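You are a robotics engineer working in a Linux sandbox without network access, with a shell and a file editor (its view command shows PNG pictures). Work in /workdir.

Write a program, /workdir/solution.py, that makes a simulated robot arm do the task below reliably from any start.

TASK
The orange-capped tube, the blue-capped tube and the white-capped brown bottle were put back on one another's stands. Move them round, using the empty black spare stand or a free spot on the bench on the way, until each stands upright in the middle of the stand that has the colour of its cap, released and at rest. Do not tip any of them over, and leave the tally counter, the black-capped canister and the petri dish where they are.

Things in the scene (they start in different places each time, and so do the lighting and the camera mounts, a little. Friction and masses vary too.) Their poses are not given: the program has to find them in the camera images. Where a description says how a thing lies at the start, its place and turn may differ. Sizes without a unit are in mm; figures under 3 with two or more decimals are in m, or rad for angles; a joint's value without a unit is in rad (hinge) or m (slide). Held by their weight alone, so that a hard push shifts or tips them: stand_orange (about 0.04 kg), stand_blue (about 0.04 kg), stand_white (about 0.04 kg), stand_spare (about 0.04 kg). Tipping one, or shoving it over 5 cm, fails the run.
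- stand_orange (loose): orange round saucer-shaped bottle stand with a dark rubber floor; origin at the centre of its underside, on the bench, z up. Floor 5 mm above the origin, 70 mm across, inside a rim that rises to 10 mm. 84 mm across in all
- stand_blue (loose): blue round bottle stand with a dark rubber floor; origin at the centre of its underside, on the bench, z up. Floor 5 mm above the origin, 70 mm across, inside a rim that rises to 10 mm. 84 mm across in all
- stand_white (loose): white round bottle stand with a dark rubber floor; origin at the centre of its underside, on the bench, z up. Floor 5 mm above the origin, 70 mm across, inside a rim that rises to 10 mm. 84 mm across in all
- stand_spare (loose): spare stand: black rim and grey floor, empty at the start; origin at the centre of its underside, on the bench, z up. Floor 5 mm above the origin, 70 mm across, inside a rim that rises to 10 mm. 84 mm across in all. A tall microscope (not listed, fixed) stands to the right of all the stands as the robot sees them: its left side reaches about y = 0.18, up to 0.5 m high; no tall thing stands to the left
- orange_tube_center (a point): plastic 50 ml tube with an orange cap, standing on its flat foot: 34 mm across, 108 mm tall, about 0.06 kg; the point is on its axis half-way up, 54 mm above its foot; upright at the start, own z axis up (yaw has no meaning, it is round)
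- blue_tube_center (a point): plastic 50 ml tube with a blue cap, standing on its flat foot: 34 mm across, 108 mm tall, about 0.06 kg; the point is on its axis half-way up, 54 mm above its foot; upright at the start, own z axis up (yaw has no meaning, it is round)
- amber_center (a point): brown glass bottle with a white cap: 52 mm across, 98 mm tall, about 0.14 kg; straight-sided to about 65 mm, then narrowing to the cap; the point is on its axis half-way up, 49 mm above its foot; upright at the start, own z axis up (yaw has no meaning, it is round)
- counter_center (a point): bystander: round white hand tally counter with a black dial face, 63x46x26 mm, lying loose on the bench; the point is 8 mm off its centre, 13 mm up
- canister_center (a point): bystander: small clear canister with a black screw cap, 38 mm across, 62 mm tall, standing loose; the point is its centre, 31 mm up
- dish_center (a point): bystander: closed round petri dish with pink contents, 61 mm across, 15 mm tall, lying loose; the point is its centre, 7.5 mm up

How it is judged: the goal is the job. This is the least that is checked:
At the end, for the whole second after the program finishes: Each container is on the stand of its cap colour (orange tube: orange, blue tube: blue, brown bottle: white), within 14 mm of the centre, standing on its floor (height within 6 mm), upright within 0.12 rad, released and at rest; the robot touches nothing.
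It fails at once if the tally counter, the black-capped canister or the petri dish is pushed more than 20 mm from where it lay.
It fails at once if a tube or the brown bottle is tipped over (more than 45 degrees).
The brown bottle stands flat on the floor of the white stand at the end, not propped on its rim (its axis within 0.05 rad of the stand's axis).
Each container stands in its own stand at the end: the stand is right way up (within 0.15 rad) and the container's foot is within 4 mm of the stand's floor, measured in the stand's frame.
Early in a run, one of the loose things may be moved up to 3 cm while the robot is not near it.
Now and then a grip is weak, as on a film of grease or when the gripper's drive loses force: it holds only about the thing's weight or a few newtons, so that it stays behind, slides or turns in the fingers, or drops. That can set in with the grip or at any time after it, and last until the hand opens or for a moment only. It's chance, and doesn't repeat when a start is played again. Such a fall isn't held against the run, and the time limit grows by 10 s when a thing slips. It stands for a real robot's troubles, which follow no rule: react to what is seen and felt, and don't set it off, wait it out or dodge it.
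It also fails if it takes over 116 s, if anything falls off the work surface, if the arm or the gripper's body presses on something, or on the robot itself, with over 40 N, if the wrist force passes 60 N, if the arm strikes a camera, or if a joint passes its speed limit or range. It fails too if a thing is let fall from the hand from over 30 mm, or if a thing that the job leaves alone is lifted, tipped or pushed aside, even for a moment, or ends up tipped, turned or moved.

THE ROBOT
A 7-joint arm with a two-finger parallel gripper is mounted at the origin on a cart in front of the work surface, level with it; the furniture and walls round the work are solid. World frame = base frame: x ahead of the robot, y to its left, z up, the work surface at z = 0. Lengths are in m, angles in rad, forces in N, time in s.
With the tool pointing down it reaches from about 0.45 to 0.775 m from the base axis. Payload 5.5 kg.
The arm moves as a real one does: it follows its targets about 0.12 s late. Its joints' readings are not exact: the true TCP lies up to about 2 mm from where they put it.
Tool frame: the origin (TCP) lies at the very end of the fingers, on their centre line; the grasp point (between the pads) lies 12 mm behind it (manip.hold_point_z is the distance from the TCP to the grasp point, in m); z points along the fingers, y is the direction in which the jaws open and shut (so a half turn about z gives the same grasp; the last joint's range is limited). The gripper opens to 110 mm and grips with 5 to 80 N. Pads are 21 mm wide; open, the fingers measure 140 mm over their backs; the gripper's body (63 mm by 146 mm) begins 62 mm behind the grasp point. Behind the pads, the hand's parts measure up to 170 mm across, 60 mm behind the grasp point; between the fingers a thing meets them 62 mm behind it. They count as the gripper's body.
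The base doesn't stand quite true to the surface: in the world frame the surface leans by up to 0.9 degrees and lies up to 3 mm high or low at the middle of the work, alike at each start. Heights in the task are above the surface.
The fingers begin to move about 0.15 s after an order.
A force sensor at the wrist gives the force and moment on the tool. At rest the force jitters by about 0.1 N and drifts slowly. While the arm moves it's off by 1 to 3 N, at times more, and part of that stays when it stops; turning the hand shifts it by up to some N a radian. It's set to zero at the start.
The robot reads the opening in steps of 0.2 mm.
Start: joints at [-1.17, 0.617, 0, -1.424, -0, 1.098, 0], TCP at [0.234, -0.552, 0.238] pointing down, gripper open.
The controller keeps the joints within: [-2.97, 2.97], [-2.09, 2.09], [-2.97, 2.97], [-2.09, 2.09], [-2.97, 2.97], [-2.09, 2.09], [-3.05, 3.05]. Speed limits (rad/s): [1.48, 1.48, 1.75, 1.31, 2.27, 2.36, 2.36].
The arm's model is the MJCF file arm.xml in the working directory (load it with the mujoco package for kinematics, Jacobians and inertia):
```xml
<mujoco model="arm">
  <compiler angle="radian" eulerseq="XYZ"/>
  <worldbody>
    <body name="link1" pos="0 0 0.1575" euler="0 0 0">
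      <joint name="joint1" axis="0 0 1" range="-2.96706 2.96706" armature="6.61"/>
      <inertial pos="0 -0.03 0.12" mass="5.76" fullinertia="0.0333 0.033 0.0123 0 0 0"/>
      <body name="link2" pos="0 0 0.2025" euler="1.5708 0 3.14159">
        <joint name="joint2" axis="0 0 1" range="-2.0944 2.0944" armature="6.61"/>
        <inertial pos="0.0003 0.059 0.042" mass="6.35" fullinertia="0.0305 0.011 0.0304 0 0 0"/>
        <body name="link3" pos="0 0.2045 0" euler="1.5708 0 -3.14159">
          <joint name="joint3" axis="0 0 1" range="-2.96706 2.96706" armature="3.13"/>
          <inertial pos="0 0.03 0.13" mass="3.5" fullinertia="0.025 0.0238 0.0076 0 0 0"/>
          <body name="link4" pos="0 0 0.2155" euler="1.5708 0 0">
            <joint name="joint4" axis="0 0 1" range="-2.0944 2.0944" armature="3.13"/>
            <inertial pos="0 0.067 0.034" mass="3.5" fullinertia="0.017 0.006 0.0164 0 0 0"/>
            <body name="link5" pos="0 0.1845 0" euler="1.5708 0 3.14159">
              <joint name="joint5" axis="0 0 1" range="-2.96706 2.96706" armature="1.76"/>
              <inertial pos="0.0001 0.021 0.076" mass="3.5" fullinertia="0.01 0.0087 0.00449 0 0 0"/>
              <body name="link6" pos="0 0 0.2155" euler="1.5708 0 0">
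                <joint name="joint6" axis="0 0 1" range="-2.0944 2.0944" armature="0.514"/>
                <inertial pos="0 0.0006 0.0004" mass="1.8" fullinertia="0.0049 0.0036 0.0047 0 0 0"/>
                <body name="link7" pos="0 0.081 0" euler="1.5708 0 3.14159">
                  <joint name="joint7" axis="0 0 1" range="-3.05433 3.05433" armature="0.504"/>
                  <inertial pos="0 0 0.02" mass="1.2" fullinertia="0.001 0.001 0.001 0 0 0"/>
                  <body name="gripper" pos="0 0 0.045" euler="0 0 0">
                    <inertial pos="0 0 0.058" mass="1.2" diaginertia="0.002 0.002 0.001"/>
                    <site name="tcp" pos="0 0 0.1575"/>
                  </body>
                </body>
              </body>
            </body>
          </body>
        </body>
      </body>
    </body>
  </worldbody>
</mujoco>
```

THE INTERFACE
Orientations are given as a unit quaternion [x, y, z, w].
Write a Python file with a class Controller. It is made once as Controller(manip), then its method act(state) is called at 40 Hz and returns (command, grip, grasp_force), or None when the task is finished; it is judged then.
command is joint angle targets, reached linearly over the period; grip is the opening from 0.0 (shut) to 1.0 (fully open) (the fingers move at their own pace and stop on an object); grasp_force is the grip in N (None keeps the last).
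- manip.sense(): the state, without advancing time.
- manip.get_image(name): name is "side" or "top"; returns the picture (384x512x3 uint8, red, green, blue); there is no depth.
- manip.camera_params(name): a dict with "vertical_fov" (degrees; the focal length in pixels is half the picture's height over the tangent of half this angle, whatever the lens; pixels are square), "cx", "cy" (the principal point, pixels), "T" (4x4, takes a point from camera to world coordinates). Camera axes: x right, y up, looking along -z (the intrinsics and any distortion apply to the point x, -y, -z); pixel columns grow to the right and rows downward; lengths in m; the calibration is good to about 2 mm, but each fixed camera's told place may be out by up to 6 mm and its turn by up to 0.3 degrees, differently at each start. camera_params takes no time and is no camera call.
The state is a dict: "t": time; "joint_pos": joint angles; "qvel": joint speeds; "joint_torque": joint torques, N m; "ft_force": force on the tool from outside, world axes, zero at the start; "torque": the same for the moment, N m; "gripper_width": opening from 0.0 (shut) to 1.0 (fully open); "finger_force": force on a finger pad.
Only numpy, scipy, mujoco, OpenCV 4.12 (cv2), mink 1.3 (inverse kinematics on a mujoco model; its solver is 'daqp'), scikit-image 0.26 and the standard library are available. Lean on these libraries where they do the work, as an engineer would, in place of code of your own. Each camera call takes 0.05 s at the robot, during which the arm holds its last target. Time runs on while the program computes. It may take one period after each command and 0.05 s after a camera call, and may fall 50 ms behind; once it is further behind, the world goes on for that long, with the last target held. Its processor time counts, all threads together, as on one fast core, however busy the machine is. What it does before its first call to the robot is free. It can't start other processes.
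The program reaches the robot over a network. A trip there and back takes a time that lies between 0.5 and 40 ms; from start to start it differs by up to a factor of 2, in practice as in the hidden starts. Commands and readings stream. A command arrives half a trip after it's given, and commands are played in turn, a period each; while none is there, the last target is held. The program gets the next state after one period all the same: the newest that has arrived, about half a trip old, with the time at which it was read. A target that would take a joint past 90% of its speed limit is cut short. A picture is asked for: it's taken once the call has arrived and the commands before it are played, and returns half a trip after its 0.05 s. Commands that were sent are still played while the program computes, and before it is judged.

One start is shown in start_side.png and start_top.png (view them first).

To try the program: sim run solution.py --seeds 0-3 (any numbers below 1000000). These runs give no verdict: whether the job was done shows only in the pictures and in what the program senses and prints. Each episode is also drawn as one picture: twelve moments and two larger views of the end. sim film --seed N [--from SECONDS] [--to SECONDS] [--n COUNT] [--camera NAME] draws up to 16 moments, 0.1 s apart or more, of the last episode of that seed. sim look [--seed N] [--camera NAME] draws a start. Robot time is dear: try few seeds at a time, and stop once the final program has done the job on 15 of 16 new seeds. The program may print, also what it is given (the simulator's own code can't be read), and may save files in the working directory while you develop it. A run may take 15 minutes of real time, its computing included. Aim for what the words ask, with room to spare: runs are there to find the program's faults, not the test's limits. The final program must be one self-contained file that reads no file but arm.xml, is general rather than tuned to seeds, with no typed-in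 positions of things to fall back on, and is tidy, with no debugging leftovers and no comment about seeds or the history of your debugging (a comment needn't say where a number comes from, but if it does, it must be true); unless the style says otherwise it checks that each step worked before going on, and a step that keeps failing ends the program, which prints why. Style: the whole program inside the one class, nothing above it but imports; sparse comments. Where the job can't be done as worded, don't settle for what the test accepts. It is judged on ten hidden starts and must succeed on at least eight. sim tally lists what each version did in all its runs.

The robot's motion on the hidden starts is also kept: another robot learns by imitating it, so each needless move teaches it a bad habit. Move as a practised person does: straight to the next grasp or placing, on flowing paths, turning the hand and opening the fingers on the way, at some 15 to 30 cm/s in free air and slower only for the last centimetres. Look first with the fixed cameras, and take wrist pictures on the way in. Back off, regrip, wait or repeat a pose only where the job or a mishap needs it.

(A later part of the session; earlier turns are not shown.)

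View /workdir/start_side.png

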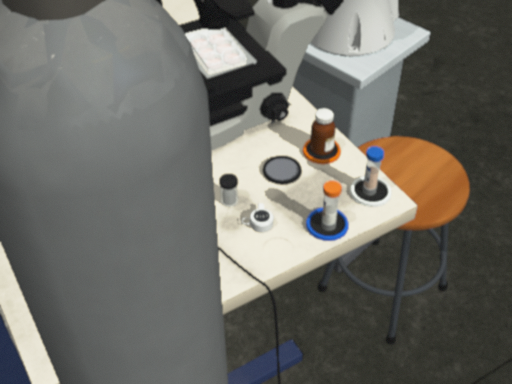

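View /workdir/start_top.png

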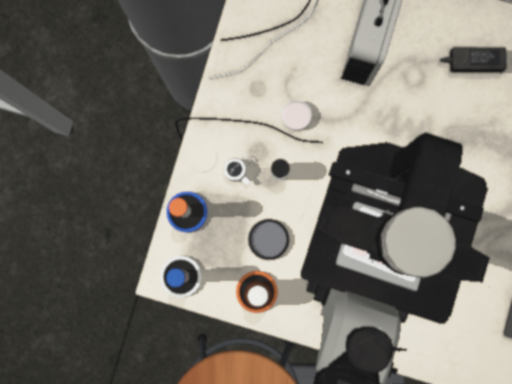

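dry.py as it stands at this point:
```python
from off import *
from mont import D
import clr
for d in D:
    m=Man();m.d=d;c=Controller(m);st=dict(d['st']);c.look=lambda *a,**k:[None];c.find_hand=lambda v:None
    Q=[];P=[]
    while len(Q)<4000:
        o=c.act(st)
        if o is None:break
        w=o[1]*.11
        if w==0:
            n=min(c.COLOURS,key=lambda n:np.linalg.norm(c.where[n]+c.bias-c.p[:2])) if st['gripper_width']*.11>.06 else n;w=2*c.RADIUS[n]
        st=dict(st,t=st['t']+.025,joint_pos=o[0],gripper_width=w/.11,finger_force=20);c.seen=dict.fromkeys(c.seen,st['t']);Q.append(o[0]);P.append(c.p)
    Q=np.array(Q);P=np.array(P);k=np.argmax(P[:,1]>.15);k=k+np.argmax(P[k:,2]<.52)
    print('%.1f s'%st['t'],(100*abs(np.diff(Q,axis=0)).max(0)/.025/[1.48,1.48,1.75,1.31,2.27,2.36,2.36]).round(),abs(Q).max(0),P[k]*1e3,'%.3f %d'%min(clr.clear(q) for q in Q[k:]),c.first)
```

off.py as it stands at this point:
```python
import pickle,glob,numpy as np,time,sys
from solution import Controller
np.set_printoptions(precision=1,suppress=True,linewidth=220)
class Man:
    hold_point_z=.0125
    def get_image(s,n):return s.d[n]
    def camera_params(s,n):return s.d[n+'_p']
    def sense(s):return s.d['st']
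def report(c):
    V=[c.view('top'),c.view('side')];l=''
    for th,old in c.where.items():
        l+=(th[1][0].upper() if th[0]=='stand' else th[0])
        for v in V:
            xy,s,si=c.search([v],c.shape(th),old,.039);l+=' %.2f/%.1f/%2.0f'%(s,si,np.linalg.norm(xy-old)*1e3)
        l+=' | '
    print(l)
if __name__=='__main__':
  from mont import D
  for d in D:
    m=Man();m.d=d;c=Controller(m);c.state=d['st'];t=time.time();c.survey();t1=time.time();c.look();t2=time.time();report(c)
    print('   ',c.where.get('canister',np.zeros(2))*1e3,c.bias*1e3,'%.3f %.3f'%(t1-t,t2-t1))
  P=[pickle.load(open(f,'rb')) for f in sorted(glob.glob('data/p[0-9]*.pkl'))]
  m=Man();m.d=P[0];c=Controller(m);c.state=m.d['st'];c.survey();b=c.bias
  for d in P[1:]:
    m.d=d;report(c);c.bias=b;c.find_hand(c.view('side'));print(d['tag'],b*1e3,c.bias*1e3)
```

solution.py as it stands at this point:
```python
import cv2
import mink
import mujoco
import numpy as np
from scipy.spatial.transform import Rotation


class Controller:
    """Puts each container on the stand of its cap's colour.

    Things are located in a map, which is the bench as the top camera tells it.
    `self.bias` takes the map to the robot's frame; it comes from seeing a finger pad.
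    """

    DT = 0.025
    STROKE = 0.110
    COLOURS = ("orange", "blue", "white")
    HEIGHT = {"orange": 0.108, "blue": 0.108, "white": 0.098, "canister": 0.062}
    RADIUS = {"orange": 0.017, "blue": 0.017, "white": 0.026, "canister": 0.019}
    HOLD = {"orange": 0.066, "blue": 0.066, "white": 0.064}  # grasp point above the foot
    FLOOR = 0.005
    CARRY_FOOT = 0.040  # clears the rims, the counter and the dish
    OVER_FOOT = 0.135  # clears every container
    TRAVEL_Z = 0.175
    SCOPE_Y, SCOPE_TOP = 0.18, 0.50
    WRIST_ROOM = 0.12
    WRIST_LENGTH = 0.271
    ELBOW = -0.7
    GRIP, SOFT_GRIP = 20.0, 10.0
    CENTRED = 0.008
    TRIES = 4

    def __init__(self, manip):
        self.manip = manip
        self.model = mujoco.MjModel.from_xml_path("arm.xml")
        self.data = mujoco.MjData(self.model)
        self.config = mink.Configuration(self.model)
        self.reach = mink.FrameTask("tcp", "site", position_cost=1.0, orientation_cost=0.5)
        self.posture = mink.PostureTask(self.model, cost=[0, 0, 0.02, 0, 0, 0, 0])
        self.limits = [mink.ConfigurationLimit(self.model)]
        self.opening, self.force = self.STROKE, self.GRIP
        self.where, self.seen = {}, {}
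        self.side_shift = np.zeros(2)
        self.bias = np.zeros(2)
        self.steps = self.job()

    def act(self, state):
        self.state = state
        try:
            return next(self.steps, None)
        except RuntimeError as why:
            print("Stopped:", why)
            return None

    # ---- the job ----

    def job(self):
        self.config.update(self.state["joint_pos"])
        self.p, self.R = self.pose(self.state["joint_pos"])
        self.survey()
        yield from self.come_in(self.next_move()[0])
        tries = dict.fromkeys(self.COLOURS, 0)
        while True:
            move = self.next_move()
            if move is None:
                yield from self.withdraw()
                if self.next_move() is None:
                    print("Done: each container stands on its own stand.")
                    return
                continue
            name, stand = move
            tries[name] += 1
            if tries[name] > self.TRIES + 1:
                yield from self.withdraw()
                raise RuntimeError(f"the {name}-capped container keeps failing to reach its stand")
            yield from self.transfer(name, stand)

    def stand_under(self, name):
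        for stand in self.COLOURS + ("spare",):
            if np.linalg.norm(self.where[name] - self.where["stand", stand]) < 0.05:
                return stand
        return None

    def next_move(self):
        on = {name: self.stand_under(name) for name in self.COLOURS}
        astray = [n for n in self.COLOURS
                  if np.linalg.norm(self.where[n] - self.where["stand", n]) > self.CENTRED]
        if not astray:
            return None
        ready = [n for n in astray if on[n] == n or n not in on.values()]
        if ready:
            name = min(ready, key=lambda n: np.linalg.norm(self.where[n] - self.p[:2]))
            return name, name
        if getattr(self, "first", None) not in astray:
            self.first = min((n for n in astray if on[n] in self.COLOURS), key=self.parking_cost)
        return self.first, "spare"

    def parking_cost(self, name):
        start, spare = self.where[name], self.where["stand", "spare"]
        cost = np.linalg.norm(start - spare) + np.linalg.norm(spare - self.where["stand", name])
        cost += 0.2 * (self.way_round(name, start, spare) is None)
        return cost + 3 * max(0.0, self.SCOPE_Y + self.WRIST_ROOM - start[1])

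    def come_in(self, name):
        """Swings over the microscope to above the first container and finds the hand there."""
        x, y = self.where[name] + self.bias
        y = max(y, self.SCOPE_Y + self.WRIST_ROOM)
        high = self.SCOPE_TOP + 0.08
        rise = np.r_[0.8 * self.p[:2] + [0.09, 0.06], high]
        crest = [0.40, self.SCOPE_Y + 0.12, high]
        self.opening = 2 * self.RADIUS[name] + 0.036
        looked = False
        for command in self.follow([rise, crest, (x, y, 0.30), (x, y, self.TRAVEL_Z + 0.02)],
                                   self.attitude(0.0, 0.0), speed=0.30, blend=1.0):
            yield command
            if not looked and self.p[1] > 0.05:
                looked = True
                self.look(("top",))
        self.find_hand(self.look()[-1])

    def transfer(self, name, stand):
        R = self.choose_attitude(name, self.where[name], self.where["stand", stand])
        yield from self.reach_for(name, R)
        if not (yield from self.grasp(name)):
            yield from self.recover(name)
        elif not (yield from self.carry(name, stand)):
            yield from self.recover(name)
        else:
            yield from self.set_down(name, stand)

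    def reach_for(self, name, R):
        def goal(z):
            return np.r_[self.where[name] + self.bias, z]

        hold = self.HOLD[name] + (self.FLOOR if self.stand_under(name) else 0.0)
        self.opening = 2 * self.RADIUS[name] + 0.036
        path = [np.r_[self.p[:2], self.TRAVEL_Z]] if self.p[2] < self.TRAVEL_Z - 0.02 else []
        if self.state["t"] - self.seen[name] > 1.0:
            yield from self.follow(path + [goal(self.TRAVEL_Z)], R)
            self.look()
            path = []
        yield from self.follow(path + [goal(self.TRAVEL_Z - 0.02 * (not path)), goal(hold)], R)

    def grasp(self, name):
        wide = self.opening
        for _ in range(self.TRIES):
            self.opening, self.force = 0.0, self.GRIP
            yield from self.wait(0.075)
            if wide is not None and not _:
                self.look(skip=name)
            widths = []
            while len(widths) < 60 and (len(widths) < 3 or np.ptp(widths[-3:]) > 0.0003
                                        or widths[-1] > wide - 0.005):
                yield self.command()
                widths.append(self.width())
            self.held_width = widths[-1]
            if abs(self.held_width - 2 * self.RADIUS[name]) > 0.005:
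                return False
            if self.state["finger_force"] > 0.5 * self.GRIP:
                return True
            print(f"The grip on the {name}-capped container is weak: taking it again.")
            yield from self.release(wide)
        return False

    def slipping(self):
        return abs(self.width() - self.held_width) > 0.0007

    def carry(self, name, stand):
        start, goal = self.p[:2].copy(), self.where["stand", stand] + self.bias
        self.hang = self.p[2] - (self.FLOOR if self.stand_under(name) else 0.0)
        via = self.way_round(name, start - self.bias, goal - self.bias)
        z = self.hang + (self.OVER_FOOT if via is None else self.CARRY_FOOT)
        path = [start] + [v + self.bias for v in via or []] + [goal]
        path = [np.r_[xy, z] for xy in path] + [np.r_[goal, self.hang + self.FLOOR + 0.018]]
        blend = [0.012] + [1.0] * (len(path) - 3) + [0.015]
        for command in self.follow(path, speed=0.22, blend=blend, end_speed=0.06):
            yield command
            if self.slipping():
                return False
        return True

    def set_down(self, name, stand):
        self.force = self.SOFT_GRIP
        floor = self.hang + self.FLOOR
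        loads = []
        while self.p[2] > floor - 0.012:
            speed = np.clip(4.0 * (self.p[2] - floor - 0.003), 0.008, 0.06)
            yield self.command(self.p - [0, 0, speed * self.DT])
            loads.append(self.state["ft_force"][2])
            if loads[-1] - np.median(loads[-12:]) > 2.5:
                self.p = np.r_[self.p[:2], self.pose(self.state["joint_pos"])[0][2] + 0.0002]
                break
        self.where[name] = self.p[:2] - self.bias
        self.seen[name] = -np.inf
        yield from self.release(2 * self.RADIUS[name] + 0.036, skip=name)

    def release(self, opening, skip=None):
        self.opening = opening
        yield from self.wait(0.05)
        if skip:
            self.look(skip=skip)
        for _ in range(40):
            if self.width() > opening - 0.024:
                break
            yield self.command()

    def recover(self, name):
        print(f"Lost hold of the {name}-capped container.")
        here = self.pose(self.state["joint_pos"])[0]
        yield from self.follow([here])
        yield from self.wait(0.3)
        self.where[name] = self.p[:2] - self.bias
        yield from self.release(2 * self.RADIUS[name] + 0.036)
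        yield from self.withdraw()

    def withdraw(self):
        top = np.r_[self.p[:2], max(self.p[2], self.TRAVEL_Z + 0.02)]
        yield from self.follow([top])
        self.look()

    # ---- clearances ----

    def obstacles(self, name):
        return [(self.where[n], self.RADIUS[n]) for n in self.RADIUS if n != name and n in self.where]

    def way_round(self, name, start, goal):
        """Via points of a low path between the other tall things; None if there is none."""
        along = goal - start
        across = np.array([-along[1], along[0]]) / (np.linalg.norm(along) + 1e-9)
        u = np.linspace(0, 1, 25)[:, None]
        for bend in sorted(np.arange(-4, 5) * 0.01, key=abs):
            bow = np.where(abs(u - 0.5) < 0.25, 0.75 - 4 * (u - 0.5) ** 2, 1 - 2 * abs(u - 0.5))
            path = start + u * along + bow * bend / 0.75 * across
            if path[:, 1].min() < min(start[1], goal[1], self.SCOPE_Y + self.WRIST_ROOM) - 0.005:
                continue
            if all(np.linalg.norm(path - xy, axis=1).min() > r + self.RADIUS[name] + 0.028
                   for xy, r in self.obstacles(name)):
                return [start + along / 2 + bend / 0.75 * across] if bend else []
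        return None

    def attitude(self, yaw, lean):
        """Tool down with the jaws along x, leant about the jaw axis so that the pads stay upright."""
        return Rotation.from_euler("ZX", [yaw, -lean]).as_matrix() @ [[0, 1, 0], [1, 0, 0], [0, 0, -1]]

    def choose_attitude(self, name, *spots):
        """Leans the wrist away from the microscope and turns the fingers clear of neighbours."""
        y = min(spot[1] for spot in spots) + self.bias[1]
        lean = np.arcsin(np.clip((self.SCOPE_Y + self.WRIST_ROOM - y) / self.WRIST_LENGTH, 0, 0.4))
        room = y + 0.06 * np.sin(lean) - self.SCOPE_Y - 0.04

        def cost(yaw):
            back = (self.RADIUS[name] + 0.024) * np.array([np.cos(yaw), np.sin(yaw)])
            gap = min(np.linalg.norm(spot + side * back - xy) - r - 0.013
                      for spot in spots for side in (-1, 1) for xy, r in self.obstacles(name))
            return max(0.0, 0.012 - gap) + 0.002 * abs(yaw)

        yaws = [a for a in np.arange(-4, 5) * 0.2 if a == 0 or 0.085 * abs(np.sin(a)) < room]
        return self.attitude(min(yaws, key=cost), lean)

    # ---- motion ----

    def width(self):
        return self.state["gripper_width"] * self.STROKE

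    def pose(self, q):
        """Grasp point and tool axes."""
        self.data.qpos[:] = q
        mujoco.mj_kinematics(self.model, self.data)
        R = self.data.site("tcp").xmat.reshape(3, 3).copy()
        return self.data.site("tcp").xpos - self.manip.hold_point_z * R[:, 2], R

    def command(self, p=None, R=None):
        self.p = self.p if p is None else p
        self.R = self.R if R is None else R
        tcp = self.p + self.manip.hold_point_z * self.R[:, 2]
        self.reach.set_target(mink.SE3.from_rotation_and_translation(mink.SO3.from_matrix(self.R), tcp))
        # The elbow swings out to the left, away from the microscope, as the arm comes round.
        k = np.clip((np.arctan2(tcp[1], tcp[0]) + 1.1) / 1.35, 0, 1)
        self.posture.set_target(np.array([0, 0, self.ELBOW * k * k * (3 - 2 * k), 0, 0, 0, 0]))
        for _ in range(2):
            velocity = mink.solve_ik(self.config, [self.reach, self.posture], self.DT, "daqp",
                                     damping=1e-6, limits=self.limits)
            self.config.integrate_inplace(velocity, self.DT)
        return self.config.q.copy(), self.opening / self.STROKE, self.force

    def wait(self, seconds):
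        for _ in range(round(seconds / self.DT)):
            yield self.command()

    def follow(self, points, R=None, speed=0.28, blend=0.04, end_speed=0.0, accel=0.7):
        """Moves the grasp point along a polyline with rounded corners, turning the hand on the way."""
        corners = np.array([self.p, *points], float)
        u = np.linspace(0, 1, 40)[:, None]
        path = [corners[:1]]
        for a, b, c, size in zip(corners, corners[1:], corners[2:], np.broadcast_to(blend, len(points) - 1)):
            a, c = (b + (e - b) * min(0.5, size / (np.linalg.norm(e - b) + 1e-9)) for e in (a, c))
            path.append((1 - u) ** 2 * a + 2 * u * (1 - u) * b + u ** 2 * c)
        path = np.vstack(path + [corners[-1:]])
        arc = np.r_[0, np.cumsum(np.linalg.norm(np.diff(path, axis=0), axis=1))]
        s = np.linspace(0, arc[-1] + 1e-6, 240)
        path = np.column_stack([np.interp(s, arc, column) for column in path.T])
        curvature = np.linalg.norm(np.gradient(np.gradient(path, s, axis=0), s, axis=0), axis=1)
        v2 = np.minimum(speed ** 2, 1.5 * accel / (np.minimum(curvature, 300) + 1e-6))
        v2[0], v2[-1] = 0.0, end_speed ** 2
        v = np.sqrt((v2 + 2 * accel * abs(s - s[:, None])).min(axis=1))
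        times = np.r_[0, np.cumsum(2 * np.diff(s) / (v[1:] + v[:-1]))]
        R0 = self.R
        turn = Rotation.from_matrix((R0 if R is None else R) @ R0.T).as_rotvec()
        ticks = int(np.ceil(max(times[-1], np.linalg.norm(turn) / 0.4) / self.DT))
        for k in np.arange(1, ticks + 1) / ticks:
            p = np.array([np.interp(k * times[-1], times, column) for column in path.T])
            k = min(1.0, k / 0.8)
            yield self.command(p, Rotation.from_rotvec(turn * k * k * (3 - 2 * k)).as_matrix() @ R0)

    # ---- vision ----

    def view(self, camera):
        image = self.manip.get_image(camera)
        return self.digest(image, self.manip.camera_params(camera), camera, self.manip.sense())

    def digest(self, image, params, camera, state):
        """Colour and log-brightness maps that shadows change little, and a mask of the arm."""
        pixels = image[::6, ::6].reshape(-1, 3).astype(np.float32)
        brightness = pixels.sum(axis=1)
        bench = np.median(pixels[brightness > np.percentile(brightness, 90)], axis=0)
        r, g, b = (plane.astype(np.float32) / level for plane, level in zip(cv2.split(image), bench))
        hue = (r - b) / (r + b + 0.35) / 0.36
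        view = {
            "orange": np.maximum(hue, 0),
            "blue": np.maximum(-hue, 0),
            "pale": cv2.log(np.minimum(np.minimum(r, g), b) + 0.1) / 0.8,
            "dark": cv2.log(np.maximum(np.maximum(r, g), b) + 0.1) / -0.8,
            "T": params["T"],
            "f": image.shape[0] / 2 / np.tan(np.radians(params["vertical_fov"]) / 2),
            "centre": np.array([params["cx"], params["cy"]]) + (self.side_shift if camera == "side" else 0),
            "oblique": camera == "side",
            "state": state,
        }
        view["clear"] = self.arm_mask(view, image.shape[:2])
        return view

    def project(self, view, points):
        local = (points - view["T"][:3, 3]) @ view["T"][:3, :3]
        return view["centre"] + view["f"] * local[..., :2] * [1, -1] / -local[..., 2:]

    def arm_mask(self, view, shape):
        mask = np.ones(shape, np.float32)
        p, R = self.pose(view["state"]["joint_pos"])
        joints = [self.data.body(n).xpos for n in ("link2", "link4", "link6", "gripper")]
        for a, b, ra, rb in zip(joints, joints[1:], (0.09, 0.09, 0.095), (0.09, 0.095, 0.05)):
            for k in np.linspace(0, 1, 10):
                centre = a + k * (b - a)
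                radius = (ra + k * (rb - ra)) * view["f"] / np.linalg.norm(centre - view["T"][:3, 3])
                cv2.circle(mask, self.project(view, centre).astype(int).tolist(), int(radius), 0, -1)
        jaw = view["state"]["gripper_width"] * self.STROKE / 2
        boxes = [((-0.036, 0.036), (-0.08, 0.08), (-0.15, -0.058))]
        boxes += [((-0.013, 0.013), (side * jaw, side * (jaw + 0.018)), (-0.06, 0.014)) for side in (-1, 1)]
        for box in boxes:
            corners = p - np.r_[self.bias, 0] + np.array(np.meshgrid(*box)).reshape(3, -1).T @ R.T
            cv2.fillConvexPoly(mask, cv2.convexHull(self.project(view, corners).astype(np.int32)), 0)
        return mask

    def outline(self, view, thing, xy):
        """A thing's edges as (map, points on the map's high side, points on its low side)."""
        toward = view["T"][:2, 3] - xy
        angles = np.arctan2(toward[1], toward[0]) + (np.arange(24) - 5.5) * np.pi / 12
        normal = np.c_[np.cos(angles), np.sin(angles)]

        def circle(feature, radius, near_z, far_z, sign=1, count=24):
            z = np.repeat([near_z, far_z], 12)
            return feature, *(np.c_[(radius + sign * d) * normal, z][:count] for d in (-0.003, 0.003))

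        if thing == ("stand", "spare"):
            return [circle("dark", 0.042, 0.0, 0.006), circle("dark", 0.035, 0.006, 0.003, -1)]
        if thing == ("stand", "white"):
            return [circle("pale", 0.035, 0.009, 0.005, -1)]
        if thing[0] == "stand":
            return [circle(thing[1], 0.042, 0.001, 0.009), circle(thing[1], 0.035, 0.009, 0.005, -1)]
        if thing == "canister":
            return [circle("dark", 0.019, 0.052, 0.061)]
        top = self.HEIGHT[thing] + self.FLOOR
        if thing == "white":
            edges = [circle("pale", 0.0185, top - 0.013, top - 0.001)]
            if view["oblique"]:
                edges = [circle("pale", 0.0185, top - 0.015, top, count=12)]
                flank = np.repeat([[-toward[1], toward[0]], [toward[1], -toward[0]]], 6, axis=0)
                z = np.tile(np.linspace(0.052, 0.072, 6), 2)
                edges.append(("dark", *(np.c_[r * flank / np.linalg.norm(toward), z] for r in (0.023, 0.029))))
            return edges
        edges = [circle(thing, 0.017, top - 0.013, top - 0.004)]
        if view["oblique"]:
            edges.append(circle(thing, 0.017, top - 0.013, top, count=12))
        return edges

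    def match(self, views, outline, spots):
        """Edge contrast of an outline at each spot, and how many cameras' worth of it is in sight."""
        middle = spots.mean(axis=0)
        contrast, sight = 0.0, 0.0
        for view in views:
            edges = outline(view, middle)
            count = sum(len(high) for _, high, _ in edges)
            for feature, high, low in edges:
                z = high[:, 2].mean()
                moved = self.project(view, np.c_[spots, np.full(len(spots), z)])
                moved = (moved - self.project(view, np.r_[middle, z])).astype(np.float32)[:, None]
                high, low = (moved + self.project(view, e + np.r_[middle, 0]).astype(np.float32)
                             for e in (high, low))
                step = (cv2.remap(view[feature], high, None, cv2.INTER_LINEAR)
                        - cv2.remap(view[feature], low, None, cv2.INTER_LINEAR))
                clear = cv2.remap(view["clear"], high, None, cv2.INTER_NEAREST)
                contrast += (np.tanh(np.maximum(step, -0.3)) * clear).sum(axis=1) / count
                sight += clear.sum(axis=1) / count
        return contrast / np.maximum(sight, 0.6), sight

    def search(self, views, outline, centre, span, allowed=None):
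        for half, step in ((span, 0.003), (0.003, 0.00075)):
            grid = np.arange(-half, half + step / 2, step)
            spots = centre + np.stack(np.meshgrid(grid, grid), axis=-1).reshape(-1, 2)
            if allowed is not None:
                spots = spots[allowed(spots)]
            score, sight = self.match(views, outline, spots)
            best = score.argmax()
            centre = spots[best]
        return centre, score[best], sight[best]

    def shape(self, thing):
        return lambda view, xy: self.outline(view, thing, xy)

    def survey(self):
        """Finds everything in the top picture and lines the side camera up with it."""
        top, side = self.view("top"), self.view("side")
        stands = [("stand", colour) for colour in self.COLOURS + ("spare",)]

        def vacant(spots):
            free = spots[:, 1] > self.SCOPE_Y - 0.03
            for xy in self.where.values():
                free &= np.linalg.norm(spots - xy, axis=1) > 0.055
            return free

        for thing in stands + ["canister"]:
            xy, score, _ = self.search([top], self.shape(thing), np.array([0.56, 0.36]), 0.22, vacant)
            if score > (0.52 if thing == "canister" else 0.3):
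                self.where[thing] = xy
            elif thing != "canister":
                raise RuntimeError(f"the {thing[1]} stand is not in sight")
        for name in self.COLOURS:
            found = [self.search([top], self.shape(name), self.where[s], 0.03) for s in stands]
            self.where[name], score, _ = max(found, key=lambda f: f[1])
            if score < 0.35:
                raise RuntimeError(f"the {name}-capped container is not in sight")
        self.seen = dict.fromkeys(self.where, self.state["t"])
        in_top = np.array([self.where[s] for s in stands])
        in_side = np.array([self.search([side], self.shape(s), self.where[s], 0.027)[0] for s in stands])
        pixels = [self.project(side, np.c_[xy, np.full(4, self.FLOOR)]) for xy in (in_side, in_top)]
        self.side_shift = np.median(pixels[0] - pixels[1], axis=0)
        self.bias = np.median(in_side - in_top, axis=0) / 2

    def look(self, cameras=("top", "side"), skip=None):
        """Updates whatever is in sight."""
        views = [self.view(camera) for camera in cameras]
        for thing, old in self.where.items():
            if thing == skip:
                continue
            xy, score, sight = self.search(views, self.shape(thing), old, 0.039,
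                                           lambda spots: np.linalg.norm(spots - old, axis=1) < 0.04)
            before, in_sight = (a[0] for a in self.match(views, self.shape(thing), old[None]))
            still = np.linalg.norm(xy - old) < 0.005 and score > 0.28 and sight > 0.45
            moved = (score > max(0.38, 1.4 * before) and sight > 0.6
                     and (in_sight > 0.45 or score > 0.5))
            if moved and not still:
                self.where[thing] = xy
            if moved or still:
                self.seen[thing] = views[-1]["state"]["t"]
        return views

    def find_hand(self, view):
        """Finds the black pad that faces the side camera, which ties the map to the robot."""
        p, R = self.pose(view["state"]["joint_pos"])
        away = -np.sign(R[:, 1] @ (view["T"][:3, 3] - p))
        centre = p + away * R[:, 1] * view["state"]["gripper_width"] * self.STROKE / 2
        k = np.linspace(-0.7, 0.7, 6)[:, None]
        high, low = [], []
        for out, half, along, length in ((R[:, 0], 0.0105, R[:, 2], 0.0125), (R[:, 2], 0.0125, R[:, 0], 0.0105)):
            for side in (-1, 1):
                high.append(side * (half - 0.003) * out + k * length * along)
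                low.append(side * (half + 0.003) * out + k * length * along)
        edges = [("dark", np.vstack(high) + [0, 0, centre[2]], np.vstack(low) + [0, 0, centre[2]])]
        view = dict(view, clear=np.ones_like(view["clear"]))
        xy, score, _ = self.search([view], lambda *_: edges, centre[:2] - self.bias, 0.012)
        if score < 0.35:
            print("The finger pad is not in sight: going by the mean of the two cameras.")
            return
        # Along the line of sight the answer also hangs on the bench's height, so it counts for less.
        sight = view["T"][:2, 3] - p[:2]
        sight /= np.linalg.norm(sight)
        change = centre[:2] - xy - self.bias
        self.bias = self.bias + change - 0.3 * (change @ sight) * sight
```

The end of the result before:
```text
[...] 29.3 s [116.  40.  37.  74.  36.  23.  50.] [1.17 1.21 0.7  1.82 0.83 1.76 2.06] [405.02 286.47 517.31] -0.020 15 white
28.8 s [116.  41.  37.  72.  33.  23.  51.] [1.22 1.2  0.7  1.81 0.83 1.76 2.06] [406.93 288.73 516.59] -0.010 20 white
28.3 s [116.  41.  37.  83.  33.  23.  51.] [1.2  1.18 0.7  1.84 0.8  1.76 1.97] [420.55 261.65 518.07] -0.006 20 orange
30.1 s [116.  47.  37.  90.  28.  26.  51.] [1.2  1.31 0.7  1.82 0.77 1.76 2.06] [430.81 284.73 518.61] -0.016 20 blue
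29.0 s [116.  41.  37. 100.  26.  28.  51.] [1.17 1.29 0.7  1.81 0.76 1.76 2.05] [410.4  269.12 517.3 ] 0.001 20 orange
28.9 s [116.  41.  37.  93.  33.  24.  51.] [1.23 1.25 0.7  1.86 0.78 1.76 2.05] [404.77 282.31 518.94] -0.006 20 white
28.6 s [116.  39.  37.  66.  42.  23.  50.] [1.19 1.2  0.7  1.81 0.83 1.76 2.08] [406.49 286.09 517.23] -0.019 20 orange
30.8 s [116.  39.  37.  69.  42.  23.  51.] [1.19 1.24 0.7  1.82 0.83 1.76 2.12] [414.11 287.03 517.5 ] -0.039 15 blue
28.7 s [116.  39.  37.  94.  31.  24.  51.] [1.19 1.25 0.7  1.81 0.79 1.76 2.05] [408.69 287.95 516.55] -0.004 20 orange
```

```bash
cd /workdir; cat > ed.py <<'E'
s=open('solution.py').read()
def rep(a,b,n=1):
    global s
    assert s.count(a)==n,(s.count(a),a)
    s=s.replace(a,b)
def save(): open('solution.py','w').write(s)
E
python - <<'E'
from ed import *
rep("0.017, top - 0.013","0.017, top - 0.012",2)
rep('''        # The elbow swings out to the left, away from the microscope, as the arm comes round.
        k = np.clip((np.arctan2(tcp[1], tcp[0]) + 1.1) / 1.35, 0, 1)
        self.posture.set_target(np.array([0, 0, self.ELBOW * k * k * (3 - 2 * k), 0, 0, 0, 0]))
''','''        # The elbow swings out to the left, away from the microscope, while the arm comes round.
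        self.elbow = max(self.ELBOW, self.elbow - 0.16 * self.DT)
        self.posture.set_target(np.array([0, 0, self.elbow, 0, 0, 0, 0]))
''')
rep('''        self.p, self.R = self.pose(self.state["joint_pos"])
''','''        self.p, self.R = self.pose(self.state["joint_pos"])
        self.elbow = self.state["joint_pos"][2]
''')
rep('''        ticks = int(np.ceil(max(times[-1], np.linalg.norm(turn) / 0.4) / self.DT))
        for k in np.arange(1, ticks + 1) / ticks:
            p = np.array([np.interp(k * times[-1], times, column) for column in path.T])
            k = min(1.0, k / 0.8)
            yield self.command(p, Rotation.from_rotvec(turn * k * k * (3 - 2 * k)).as_matrix() @ R0)
''','''        duration = max(times[-1], np.linalg.norm(turn) / 0.4)
        done, pace = 0.0, 1.0
        while done < 1.0:
            done = min(1.0, done + pace * self.DT / duration)
            p = np.array([np.interp(done * times[-1], times, column) for column in path.T])
            k = min(1.0, done / 0.8)
            before = self.config.q.copy()
            yield self.command(p, Rotation.from_rotvec(turn * k * k * (3 - 2 * k)).as_matrix() @ R0)
            share = np.max(abs(self.config.q - before) / self.DT / self.JOINT_SPEED)
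            pace = np.clip(pace * 0.72 / (share + 1e-9), 0.2, min(1.0, pace + 0.04))
''')
rep('''    STROKE = 0.110
''','''    STROKE = 0.110
    JOINT_SPEED = np.array([1.48, 1.48, 1.75, 1.31, 2.27, 2.36, 2.36])
''')
save()
E
python dry.py | grep -v Done | head -5; cat solution.py devtail.py > dev.py; sim run dev.py --seeds 0-2
```

```text
29.5 s [73. 44.  9. 78. 26. 23. 45.] [1.18 1.3  0.7  1.65 0.79 1.76 1.98] [442.33 275.64 516.51] -0.024 15 blue
29.4 s [73. 42.  9. 73. 32. 23. 45.] [1.23 1.21 0.7  1.83 0.75 1.76 2.13] [403.49 287.95 516.47] -0.010 20 orange
30.1 s [73. 42.  9. 78. 33. 23. 45.] [1.2  1.28 0.7  1.82 0.83 1.76 2.09] [404.54 288.51 518.4 ] -0.046 15 orange
29.0 s [73. 43.  9. 79. 34. 23. 45.] [1.23 1.26 0.7  1.86 0.8  1.76 2.08] [405.25 287.47 516.21] -0.007 20 orange
29.5 s [73. 43.  9. 76. 20. 23. 44.] [1.21 1.3  0.7  1.6  0.75 1.76 2.06] [434.68 287.33 516.67] -0.013 15 white
seed 0: ran (30.08 s, 0.19 s of it while the program computed)
  peaks (forces smoothed over 0.04 s; joint_speed as a share of its limit): {'wrist_N': 17.62, 'joint_speed': 0.73}
  printed:
    log logs/1799222737987280828.pkl
    t5.6 bias [-2.6  1.9] [-1.  -0.3]
    t6.6 grasp blue True w31.6 f19.9 [617.2 351.2  71. ]
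       t10.2 down ('blue', 'spare') [454.5 420.2  68.6] dz -2.4
    t12.3 grasp white True w50.8 f20.0 [614.2 237.2  69. ]
       t16.5 down ('white', 'white') [619.5 352.   59.7] dz -9.3
    t19.0 grasp orange True w31.8 f20.0 [470.2 295.7  71. ]
       t22.7 down ('orange', 'orange') [619.5 239.5  67.5] dz -3.5
    t24.8 grasp blue True w31.8 f19.9 [454.5 420.2  71. ]
       t27.8 down ('blue', 'blue') [471.7 297.2  72.2] dz 1.2
    Done: each container stands on its own stand.
seed 1: ran (26.81 s, 0.18 s of it while the program computed)
  peaks (forces smoothed over 0.04 s; joint_speed as a share of its limit): {'wrist_N': 16.69, 'joint_speed': 0.72}
  printed:
    log logs/1799222737987288241.pkl
    t5.5 bias [ 1.5 -4.1] [ 5.8 -6.2]
    t6.5 grasp orange True w31.6 f20.0 [448.6 405.3  71. ]
       t9.5 down ('orange', 'spare') [583.6 394.8  72.9] dz 1.9
    t11.3 grasp blue True w31.5 f20.0 [538.6 218.5  71. ]
       t15.1 down ('blue', 'blue') [453.1 403.8  68.7] dz -2.3
    t16.9 grasp white True w50.5 f20.0 [405.1 275.5  69. ]
       t19.1 down ('white', 'white') [540.1 214.   79.8] dz 10.8
    t21.0 grasp orange True w31.5 f20.0 [583.6 394.8  71. ]
       t24.5 down ('orange', 'orange') [405.8 274.   71.7] dz 0.7
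    Done: each container stands on its own stand.
seed 2: ran (28.46 s, 0.18 s of it while the program computed)
  peaks (forces smoothed over 0.04 s; joint_speed as a share of its limit): {'wrist_N': 17.52, 'joint_speed': 0.73}
  printed:
    log logs/1799222738006673649.pkl
    t5.5 bias [4.3 3.4] [-0.4  0.2]
    t6.5 grasp orange True w31.9 f19.8 [447.6 420.7  71. ]
       t9.7 down ('orange', 'spare') [398.9 296.9  71.3] dz 0.3
    t11.7 grasp blue True w31.8 f19.6 [582.6 404.9  71. ]
       t15.1 down ('blue', 'blue') [449.1 416.9  69.3] dz -1.7
    t17.2 grasp white True w50.1 f19.9 [650.1 258.7  69. ]
       t20.8 down ('white', 'white') [583.4 407.9  67.2] dz -1.8
    t22.8 grasp orange True w31.8 f19.9 [398.9 296.9  71. ]
       t26.1 down ('orange', 'orange') [650.9 258.7  74.5] dz 3.5
    Done: each container stands on its own stand.
seed 0 drawn, picture: /workdir/pics/film_20_0.png
seed 1 drawn, picture: /workdir/pics/film_20_1.png
seed 2 drawn, picture: /workdir/pics/film_20_2.png
3 run
```

```bash
cd /workdir; cat > lg.py <<'E'
import pickle,sys,numpy as np
from off import Controller,Man
np.set_printoptions(precision=2,suppress=True,linewidth=200)
def load(f):
    h=open(f,'rb');L=[]
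    while 1:
        try:L.append(pickle.load(h))
        except Exception:return L
C=Controller(Man())
if __name__=='__main__':
    a,b=map(float,sys.argv[2:4]);k=int(sys.argv[4]) if len(sys.argv)>4 else 1
    for r in [r for r in load(sys.argv[1]) if r[0]=='st' and a<r[1]['t']<b and r[2]][::k]:
        _,st,c,p,tag=r
        print('%.2f %-9s'%(st['t'],tag),(C.pose(st['joint_pos'])[0]*1e3).round(1),'%.1f'%(p[2]*1e3),'%.0f %.1f %.1f'%(c[1]*110,st['gripper_width']*110,st['finger_force']),st['ft_force'],st['torque'])
E
python lg.py logs/1799222737987280828.pkl 14.2 16.6 2; echo; python lg.py logs/1799222737987288241.pkl 17.3 19.3 2
```

View /workdir/pics/film_20_1.png

```text
14.22 set_down  [619.4 351.9  77.3] 74.5 0 51.1 10.0 [ 2.05 -0.58 -2.58] [ 0.38 -0.07  0.03]
14.28 set_down  [619.4 351.9  76.3] 74.0 0 51.1 10.0 [ 1.89 -1.11 -2.37] [ 0.38 -0.07  0.02]
14.32 set_down  [619.4 351.9  75.5] 73.6 0 51.1 10.0 [ 1.96 -0.72 -2.53] [ 0.38 -0.06  0.02]
14.38 set_down  [619.4 351.9  74.8] 73.2 0 51.1 10.0 [ 1.89 -1.16 -2.1 ] [ 0.38 -0.07  0.02]
14.43 set_down  [619.4 351.9  74.2] 72.8 0 51.1 10.0 [ 1.81 -0.93 -2.49] [ 0.38 -0.07  0.02]
14.47 set_down  [619.4 351.9  73.8] 72.4 0 51.1 10.0 [ 1.91 -0.93 -2.13] [ 0.38 -0.06  0.02]
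14.53 set_down  [619.4 351.9  73.4] 72.0 0 51.1 10.0 [ 1.83 -0.86 -1.94] [ 0.37 -0.07  0.02]
14.57 set_down  [619.4 351.9  73. ] 71.6 0 51.1 10.0 [ 1.86 -1.08 -2.03] [ 0.37 -0.07  0.02]
14.62 set_down  [619.4 351.9  72.5] 71.2 0 51.1 10.0 [ 1.82 -1.16 -2.38] [ 0.37 -0.07  0.03]
14.68 set_down  [619.4 351.9  72.1] 70.8 0 51.1 10.0 [ 1.89 -0.94 -2.38] [ 0.37 -0.07  0.02]
14.72 set_down  [619.4 351.9  71.7] 70.4 0 51.1 10.0 [ 1.78 -1.12 -2.18] [ 0.38 -0.07  0.02]
14.78 set_down  [619.4 351.9  71.3] 70.0 0 51.1 10.0 [ 2.02 -0.99 -2.  ] [ 0.39 -0.07  0.02]
14.82 set_down  [619.4 351.9  70.9] 69.6 0 51.1 10.0 [ 1.66 -0.74 -2.11] [ 0.38 -0.06  0.02]
14.88 set_down  [619.4 351.9  70.5] 69.2 0 51.1 10.0 [ 1.86 -1.08 -2.4 ] [ 0.38 -0.07  0.02]
14.93 set_down  [619.4 351.9  70.1] 68.8 0 51.1 10.0 [ 2.01 -1.15 -2.44] [ 0.37 -0.07  0.02]
14.97 set_down  [619.4 351.9  69.7] 68.4 0 51.1 10.0 [ 1.76 -0.76 -2.24] [ 0.38 -0.07  0.02]
15.03 set_down  [619.4 351.9  69.3] 68.0 0 51.1 10.0 [ 1.69 -1.08 -2.31] [ 0.38 -0.07  0.02]
15.07 set_down  [619.4 351.9  68.9] 67.6 0 51.1 10.0 [ 1.75 -0.78 -2.02] [ 0.37 -0.07  0.03]
15.12 set_down  [619.4 351.9  68.5] 67.2 0 51.1 10.0 [ 1.64 -0.8  -2.13] [ 0.38 -0.06  0.03]
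15.18 set_down  [619.4 351.9  68.2] 66.8 0 51.1 10.0 [ 1.5  -0.97  0.23] [ 0.24 -0.04 -0.01]
15.22 set_down  [619.5 351.9  67.8] 66.4 0 51.0 10.0 [ 1.7  -0.84  0.37] [ 0.25 -0.07 -0.01]
15.28 set_down  [619.5 351.9  67.5] 66.0 0 51.0 10.0 [ 1.97 -1.01 -0.01] [ 0.27 -0.09 -0.  ]
15.32 set_down  [619.5 352.   67.1] 65.6 0 51.0 10.0 [ 1.66 -0.85 -0.33] [ 0.28 -0.08  0.01]
15.38 set_down  [619.5 352.   66.7] 65.2 0 51.0 10.0 [ 2.02 -1.02  0.19] [ 0.28 -0.09  0.  ]
15.43 set_down  [619.5 352.   66.3] 64.8 0 50.8 10.0 [ 2.08 -0.83  0.5 ] [ 0.28 -0.08 -0.  ]
15.47 set_down  [619.5 352.   65.9] 64.4 0 50.8 10.0 [ 1.86 -0.9   0.17] [ 0.28 -0.08  0.  ]
15.53 set_down  [619.5 352.   65.5] 64.0 0 51.0 10.0 [ 1.58 -0.86  0.19] [ 0.27 -0.08 -0.  ]
15.57 set_down  [619.5 352.   65.1] 63.6 0 51.0 10.0 [ 1.71 -1.11  0.63] [ 0.27 -0.09  0.  ]
15.62 set_down  [619.5 352.   64.7] 63.2 0 51.0 10.0 [ 2.32 -0.63  0.3 ] [ 0.27 -0.08 -0.  ]
15.68 set_down  [619.5 352.   64.3] 62.8 0 51.0 10.0 [ 2.33 -0.93  0.33] [ 0.28 -0.08 -0.  ]
15.72 set_down  [619.5 352.   63.9] 62.4 0 51.0 10.0 [ 2.09 -0.84  0.45] [ 0.28 -0.09 -0.01]
15.78 set_down  [619.5 352.   63.5] 62.0 0 51.0 10.0 [ 1.91 -0.65  0.19] [ 0.28 -0.08 -0.  ]
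15.82 set_down  [619.5 352.   63.1] 61.6 0 51.0 10.0 [ 1.94 -0.67  0.22] [ 0.28 -0.07 -0.01]
15.88 set_down  [619.5 352.   62.7] 61.2 0 51.0 10.0 [ 1.91 -0.85  0.31] [ 0.28 -0.07 -0.  ]
15.93 set_down  [619.5 352.   62.3] 60.8 0 51.0 10.0 [ 1.93 -0.68 -0.18] [ 0.29 -0.08  0.  ]
15.97 set_down  [619.5 352.   61.9] 60.4 0 51.0 10.0 [ 1.68 -0.48  0.12] [ 0.28 -0.07  0.01]
16.02 set_down  [619.5 352.   61.5] 60.0 0 51.0 10.0 [ 1.92 -1.07  0.35] [ 0.28 -0.06  0.  ]
16.07 set_down  [619.5 352.   61.1] 59.6 0 51.0 10.0 [ 1.79 -0.82  0.45] [ 0.28 -0.07  0.  ]
16.12 set_down  [619.5 352.   60.7] 59.2 0 51.0 10.0 [ 2.01 -0.78 -0.02] [ 0.28 -0.06  0.  ]
16.18 set_down  [619.5 352.   60.3] 58.8 0 51.0 10.0 [ 1.62 -0.81  0.34] [ 0.28 -0.07  0.  ]
16.23 set_down  [619.5 352.   59.9] 58.4 0 51.0 10.0 [ 1.93 -0.84  0.03] [ 0.28 -0.06  0.  ]
16.27 set_down  [619.5 352.   59.5] 59.7 88 51.0 10.0 [-0.14 -1.3   9.66] [-0.24  0.32 -0.09]
16.32 set_down  [619.5 352.   59.4] 59.7 88 51.0 10.0 [-2.38 -2.05 16.88] [-0.72  0.74 -0.18]
16.53 reach_for [619.5 352.   59.7] 60.2 70 67.9 0.0 [ 1.6  -0.88 -0.65] [ 0.32 -0.07  0.02]
16.58 reach_for [619.5 352.   59.7] 61.7 70 80.8 0.0 [ 1.83 -0.82 -0.72] [ 0.32 -0.07  0.02]

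17.32 carry     [405.1 275.5  69. ] 72.5 0 50.5 20.0 [-1.97  0.34  2.5 ] [ 0.35  0.1  -0.01]
17.38 carry     [405.1 275.5  69.1] 76.9 0 50.5 20.0 [-1.21  0.28 -1.61] [0.6  0.   0.03]
17.43 carry     [405.  275.5  69.8] 83.0 0 50.5 20.0 [-1.41  0.22 -2.57] [0.61 0.01 0.02]
17.48 carry     [405.  275.5  71.6] 90.6 0 50.5 20.0 [-0.78  0.26 -2.51] [0.63 0.01 0.02]
17.52 carry     [404.9 275.5  75. ] 97.0 0 50.5 20.0 [-0.7   0.55 -2.54] [0.63 0.01 0.03]
17.57 carry     [404.9 275.5  80.1] 101.3 0 50.5 20.0 [-1.49  0.41 -2.63] [0.63 0.01 0.02]
17.62 carry     [405.  275.5  86.4] 103.6 0 50.5 20.0 [-2.08  0.79 -0.67] [0.61 0.04 0.01]
17.68 carry     [405.6 275.3  92.6] 104.0 0 50.5 20.0 [-2.55  0.76  0.3 ] [0.6  0.09 0.  ]
17.73 carry     [407.4 274.7  97.6] 104.0 0 50.5 20.0 [-2.22  2.68  0.69] [ 0.6   0.12 -0.01]
17.77 carry     [410.7 273.2 101. ] 104.0 0 50.5 20.0 [-3.46  0.95  0.81] [ 0.61  0.13 -0.02]
17.82 carry     [415.6 271.  102.7] 104.0 0 50.5 20.0 [-2.6   1.51 -0.06] [ 0.63  0.13 -0.01]
17.88 carry     [422.3 268.  103.4] 104.0 0 50.5 20.0 [-2.02  1.28  0.24] [ 0.64  0.12 -0.02]
17.93 carry     [430.4 264.3 103.7] 104.0 0 50.5 20.0 [-1.65  1.64 -0.75] [0.62 0.08 0.  ]
17.98 carry     [439.7 260.1 103.9] 104.0 0 50.5 20.0 [-1.56  0.79 -0.45] [0.6  0.04 0.01]
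18.02 carry     [449.4 255.7 103.9] 104.0 0 50.5 20.0 [-0.94  0.99 -1.17] [0.6  0.02 0.02]
18.07 carry     [459.2 251.1 104. ] 104.0 0 50.5 20.0 [0.04 1.74 0.2 ] [0.6  0.01 0.03]
18.12 carry     [469.2 246.6 104. ] 104.0 0 50.5 20.0 [-1.03  0.61 -0.55] [0.59 0.01 0.02]
18.18 carry     [479.2 242.  104. ] 104.0 0 50.5 20.0 [-0.96  0.73 -0.3 ] [0.6  0.01 0.03]
18.23 carry     [489.2 237.5 104. ] 104.0 0 50.5 20.0 [-1.41  0.56  0.06] [0.59 0.01 0.03]
18.27 carry     [499.2 232.9 103.9] 103.7 0 50.5 20.0 [-0.25  0.97 -0.43] [0.59 0.   0.02]
18.32 carry     [509.  228.4 104. ] 102.0 0 50.5 20.0 [ 0.48  0.98 -0.79] [ 0.57 -0.04  0.04]
18.38 carry     [518.1 224.2 104. ] 99.0 0 50.5 20.0 [ 0.8  -0.82 -0.21] [ 0.55 -0.07  0.05]
18.43 carry     [526.  220.6 103.6] 94.5 0 50.5 20.0 [ 0.5  -0.18  0.48] [ 0.52 -0.1   0.07]
18.48 carry     [532.2 217.7 102.5] 89.5 0 50.5 20.0 [ 0.75 -0.59  1.17] [ 0.5  -0.14  0.07]
18.52 carry     [536.4 215.7 100.2] 87.0 0 50.5 20.0 [ 0.51 -0.39  1.39] [ 0.49 -0.15  0.08]
18.57 set_down  [538.6 214.7  96.6] 84.2 0 50.5 20.0 [-0.42 -0.43  0.03] [ 0.53 -0.09  0.06]
18.62 set_down  [539.5 214.2  92.4] 81.8 0 50.7 10.0 [-0.84 -0.38 -2.33] [ 0.6  -0.03  0.04]
18.68 set_down  [539.8 214.1  88.9] 80.0 0 50.7 10.0 [-0.71 -0.4  -1.4 ] [ 0.6  -0.    0.03]
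18.73 set_down  [539.9 214.   86. ] 78.5 0 50.7 10.0 [-0.91 -0.32 -0.91] [0.6  0.01 0.02]
18.77 set_down  [540.  214.   83.5] 77.2 0 50.7 10.0 [-1.66  0.82 -0.88] [0.6  0.01 0.03]
18.82 set_down  [540.  214.   81.3] 76.2 0 50.4 10.0 [-1.05  0.31  0.15] [0.53 0.03 0.01]
18.88 set_down  [540.  214.   79.6] 79.8 88 49.6 10.0 [-1.62  1.01  2.41] [ 0.48  0.09 -0.01]
18.93 set_down  [540.  214.   78.2] 79.8 88 49.8 10.0 [-1.91  0.66  2.04] [ 0.45  0.16 -0.01]
19.17 reach_for [540.1 214.   79.7] 80.9 70 75.1 0.0 [-1.26  0.15  1.02] [0.48 0.01 0.02]
19.22 reach_for [540.1 214.   79.8] 83.3 70 83.5 0.0 [-1.04  0.19  0.9 ] [0.48 0.02 0.02]
19.27 reach_for [540.1 214.   79.9] 87.7 70 86.4 0.0 [-1.06  0.11  0.23] [0.49 0.01 0.02]
```

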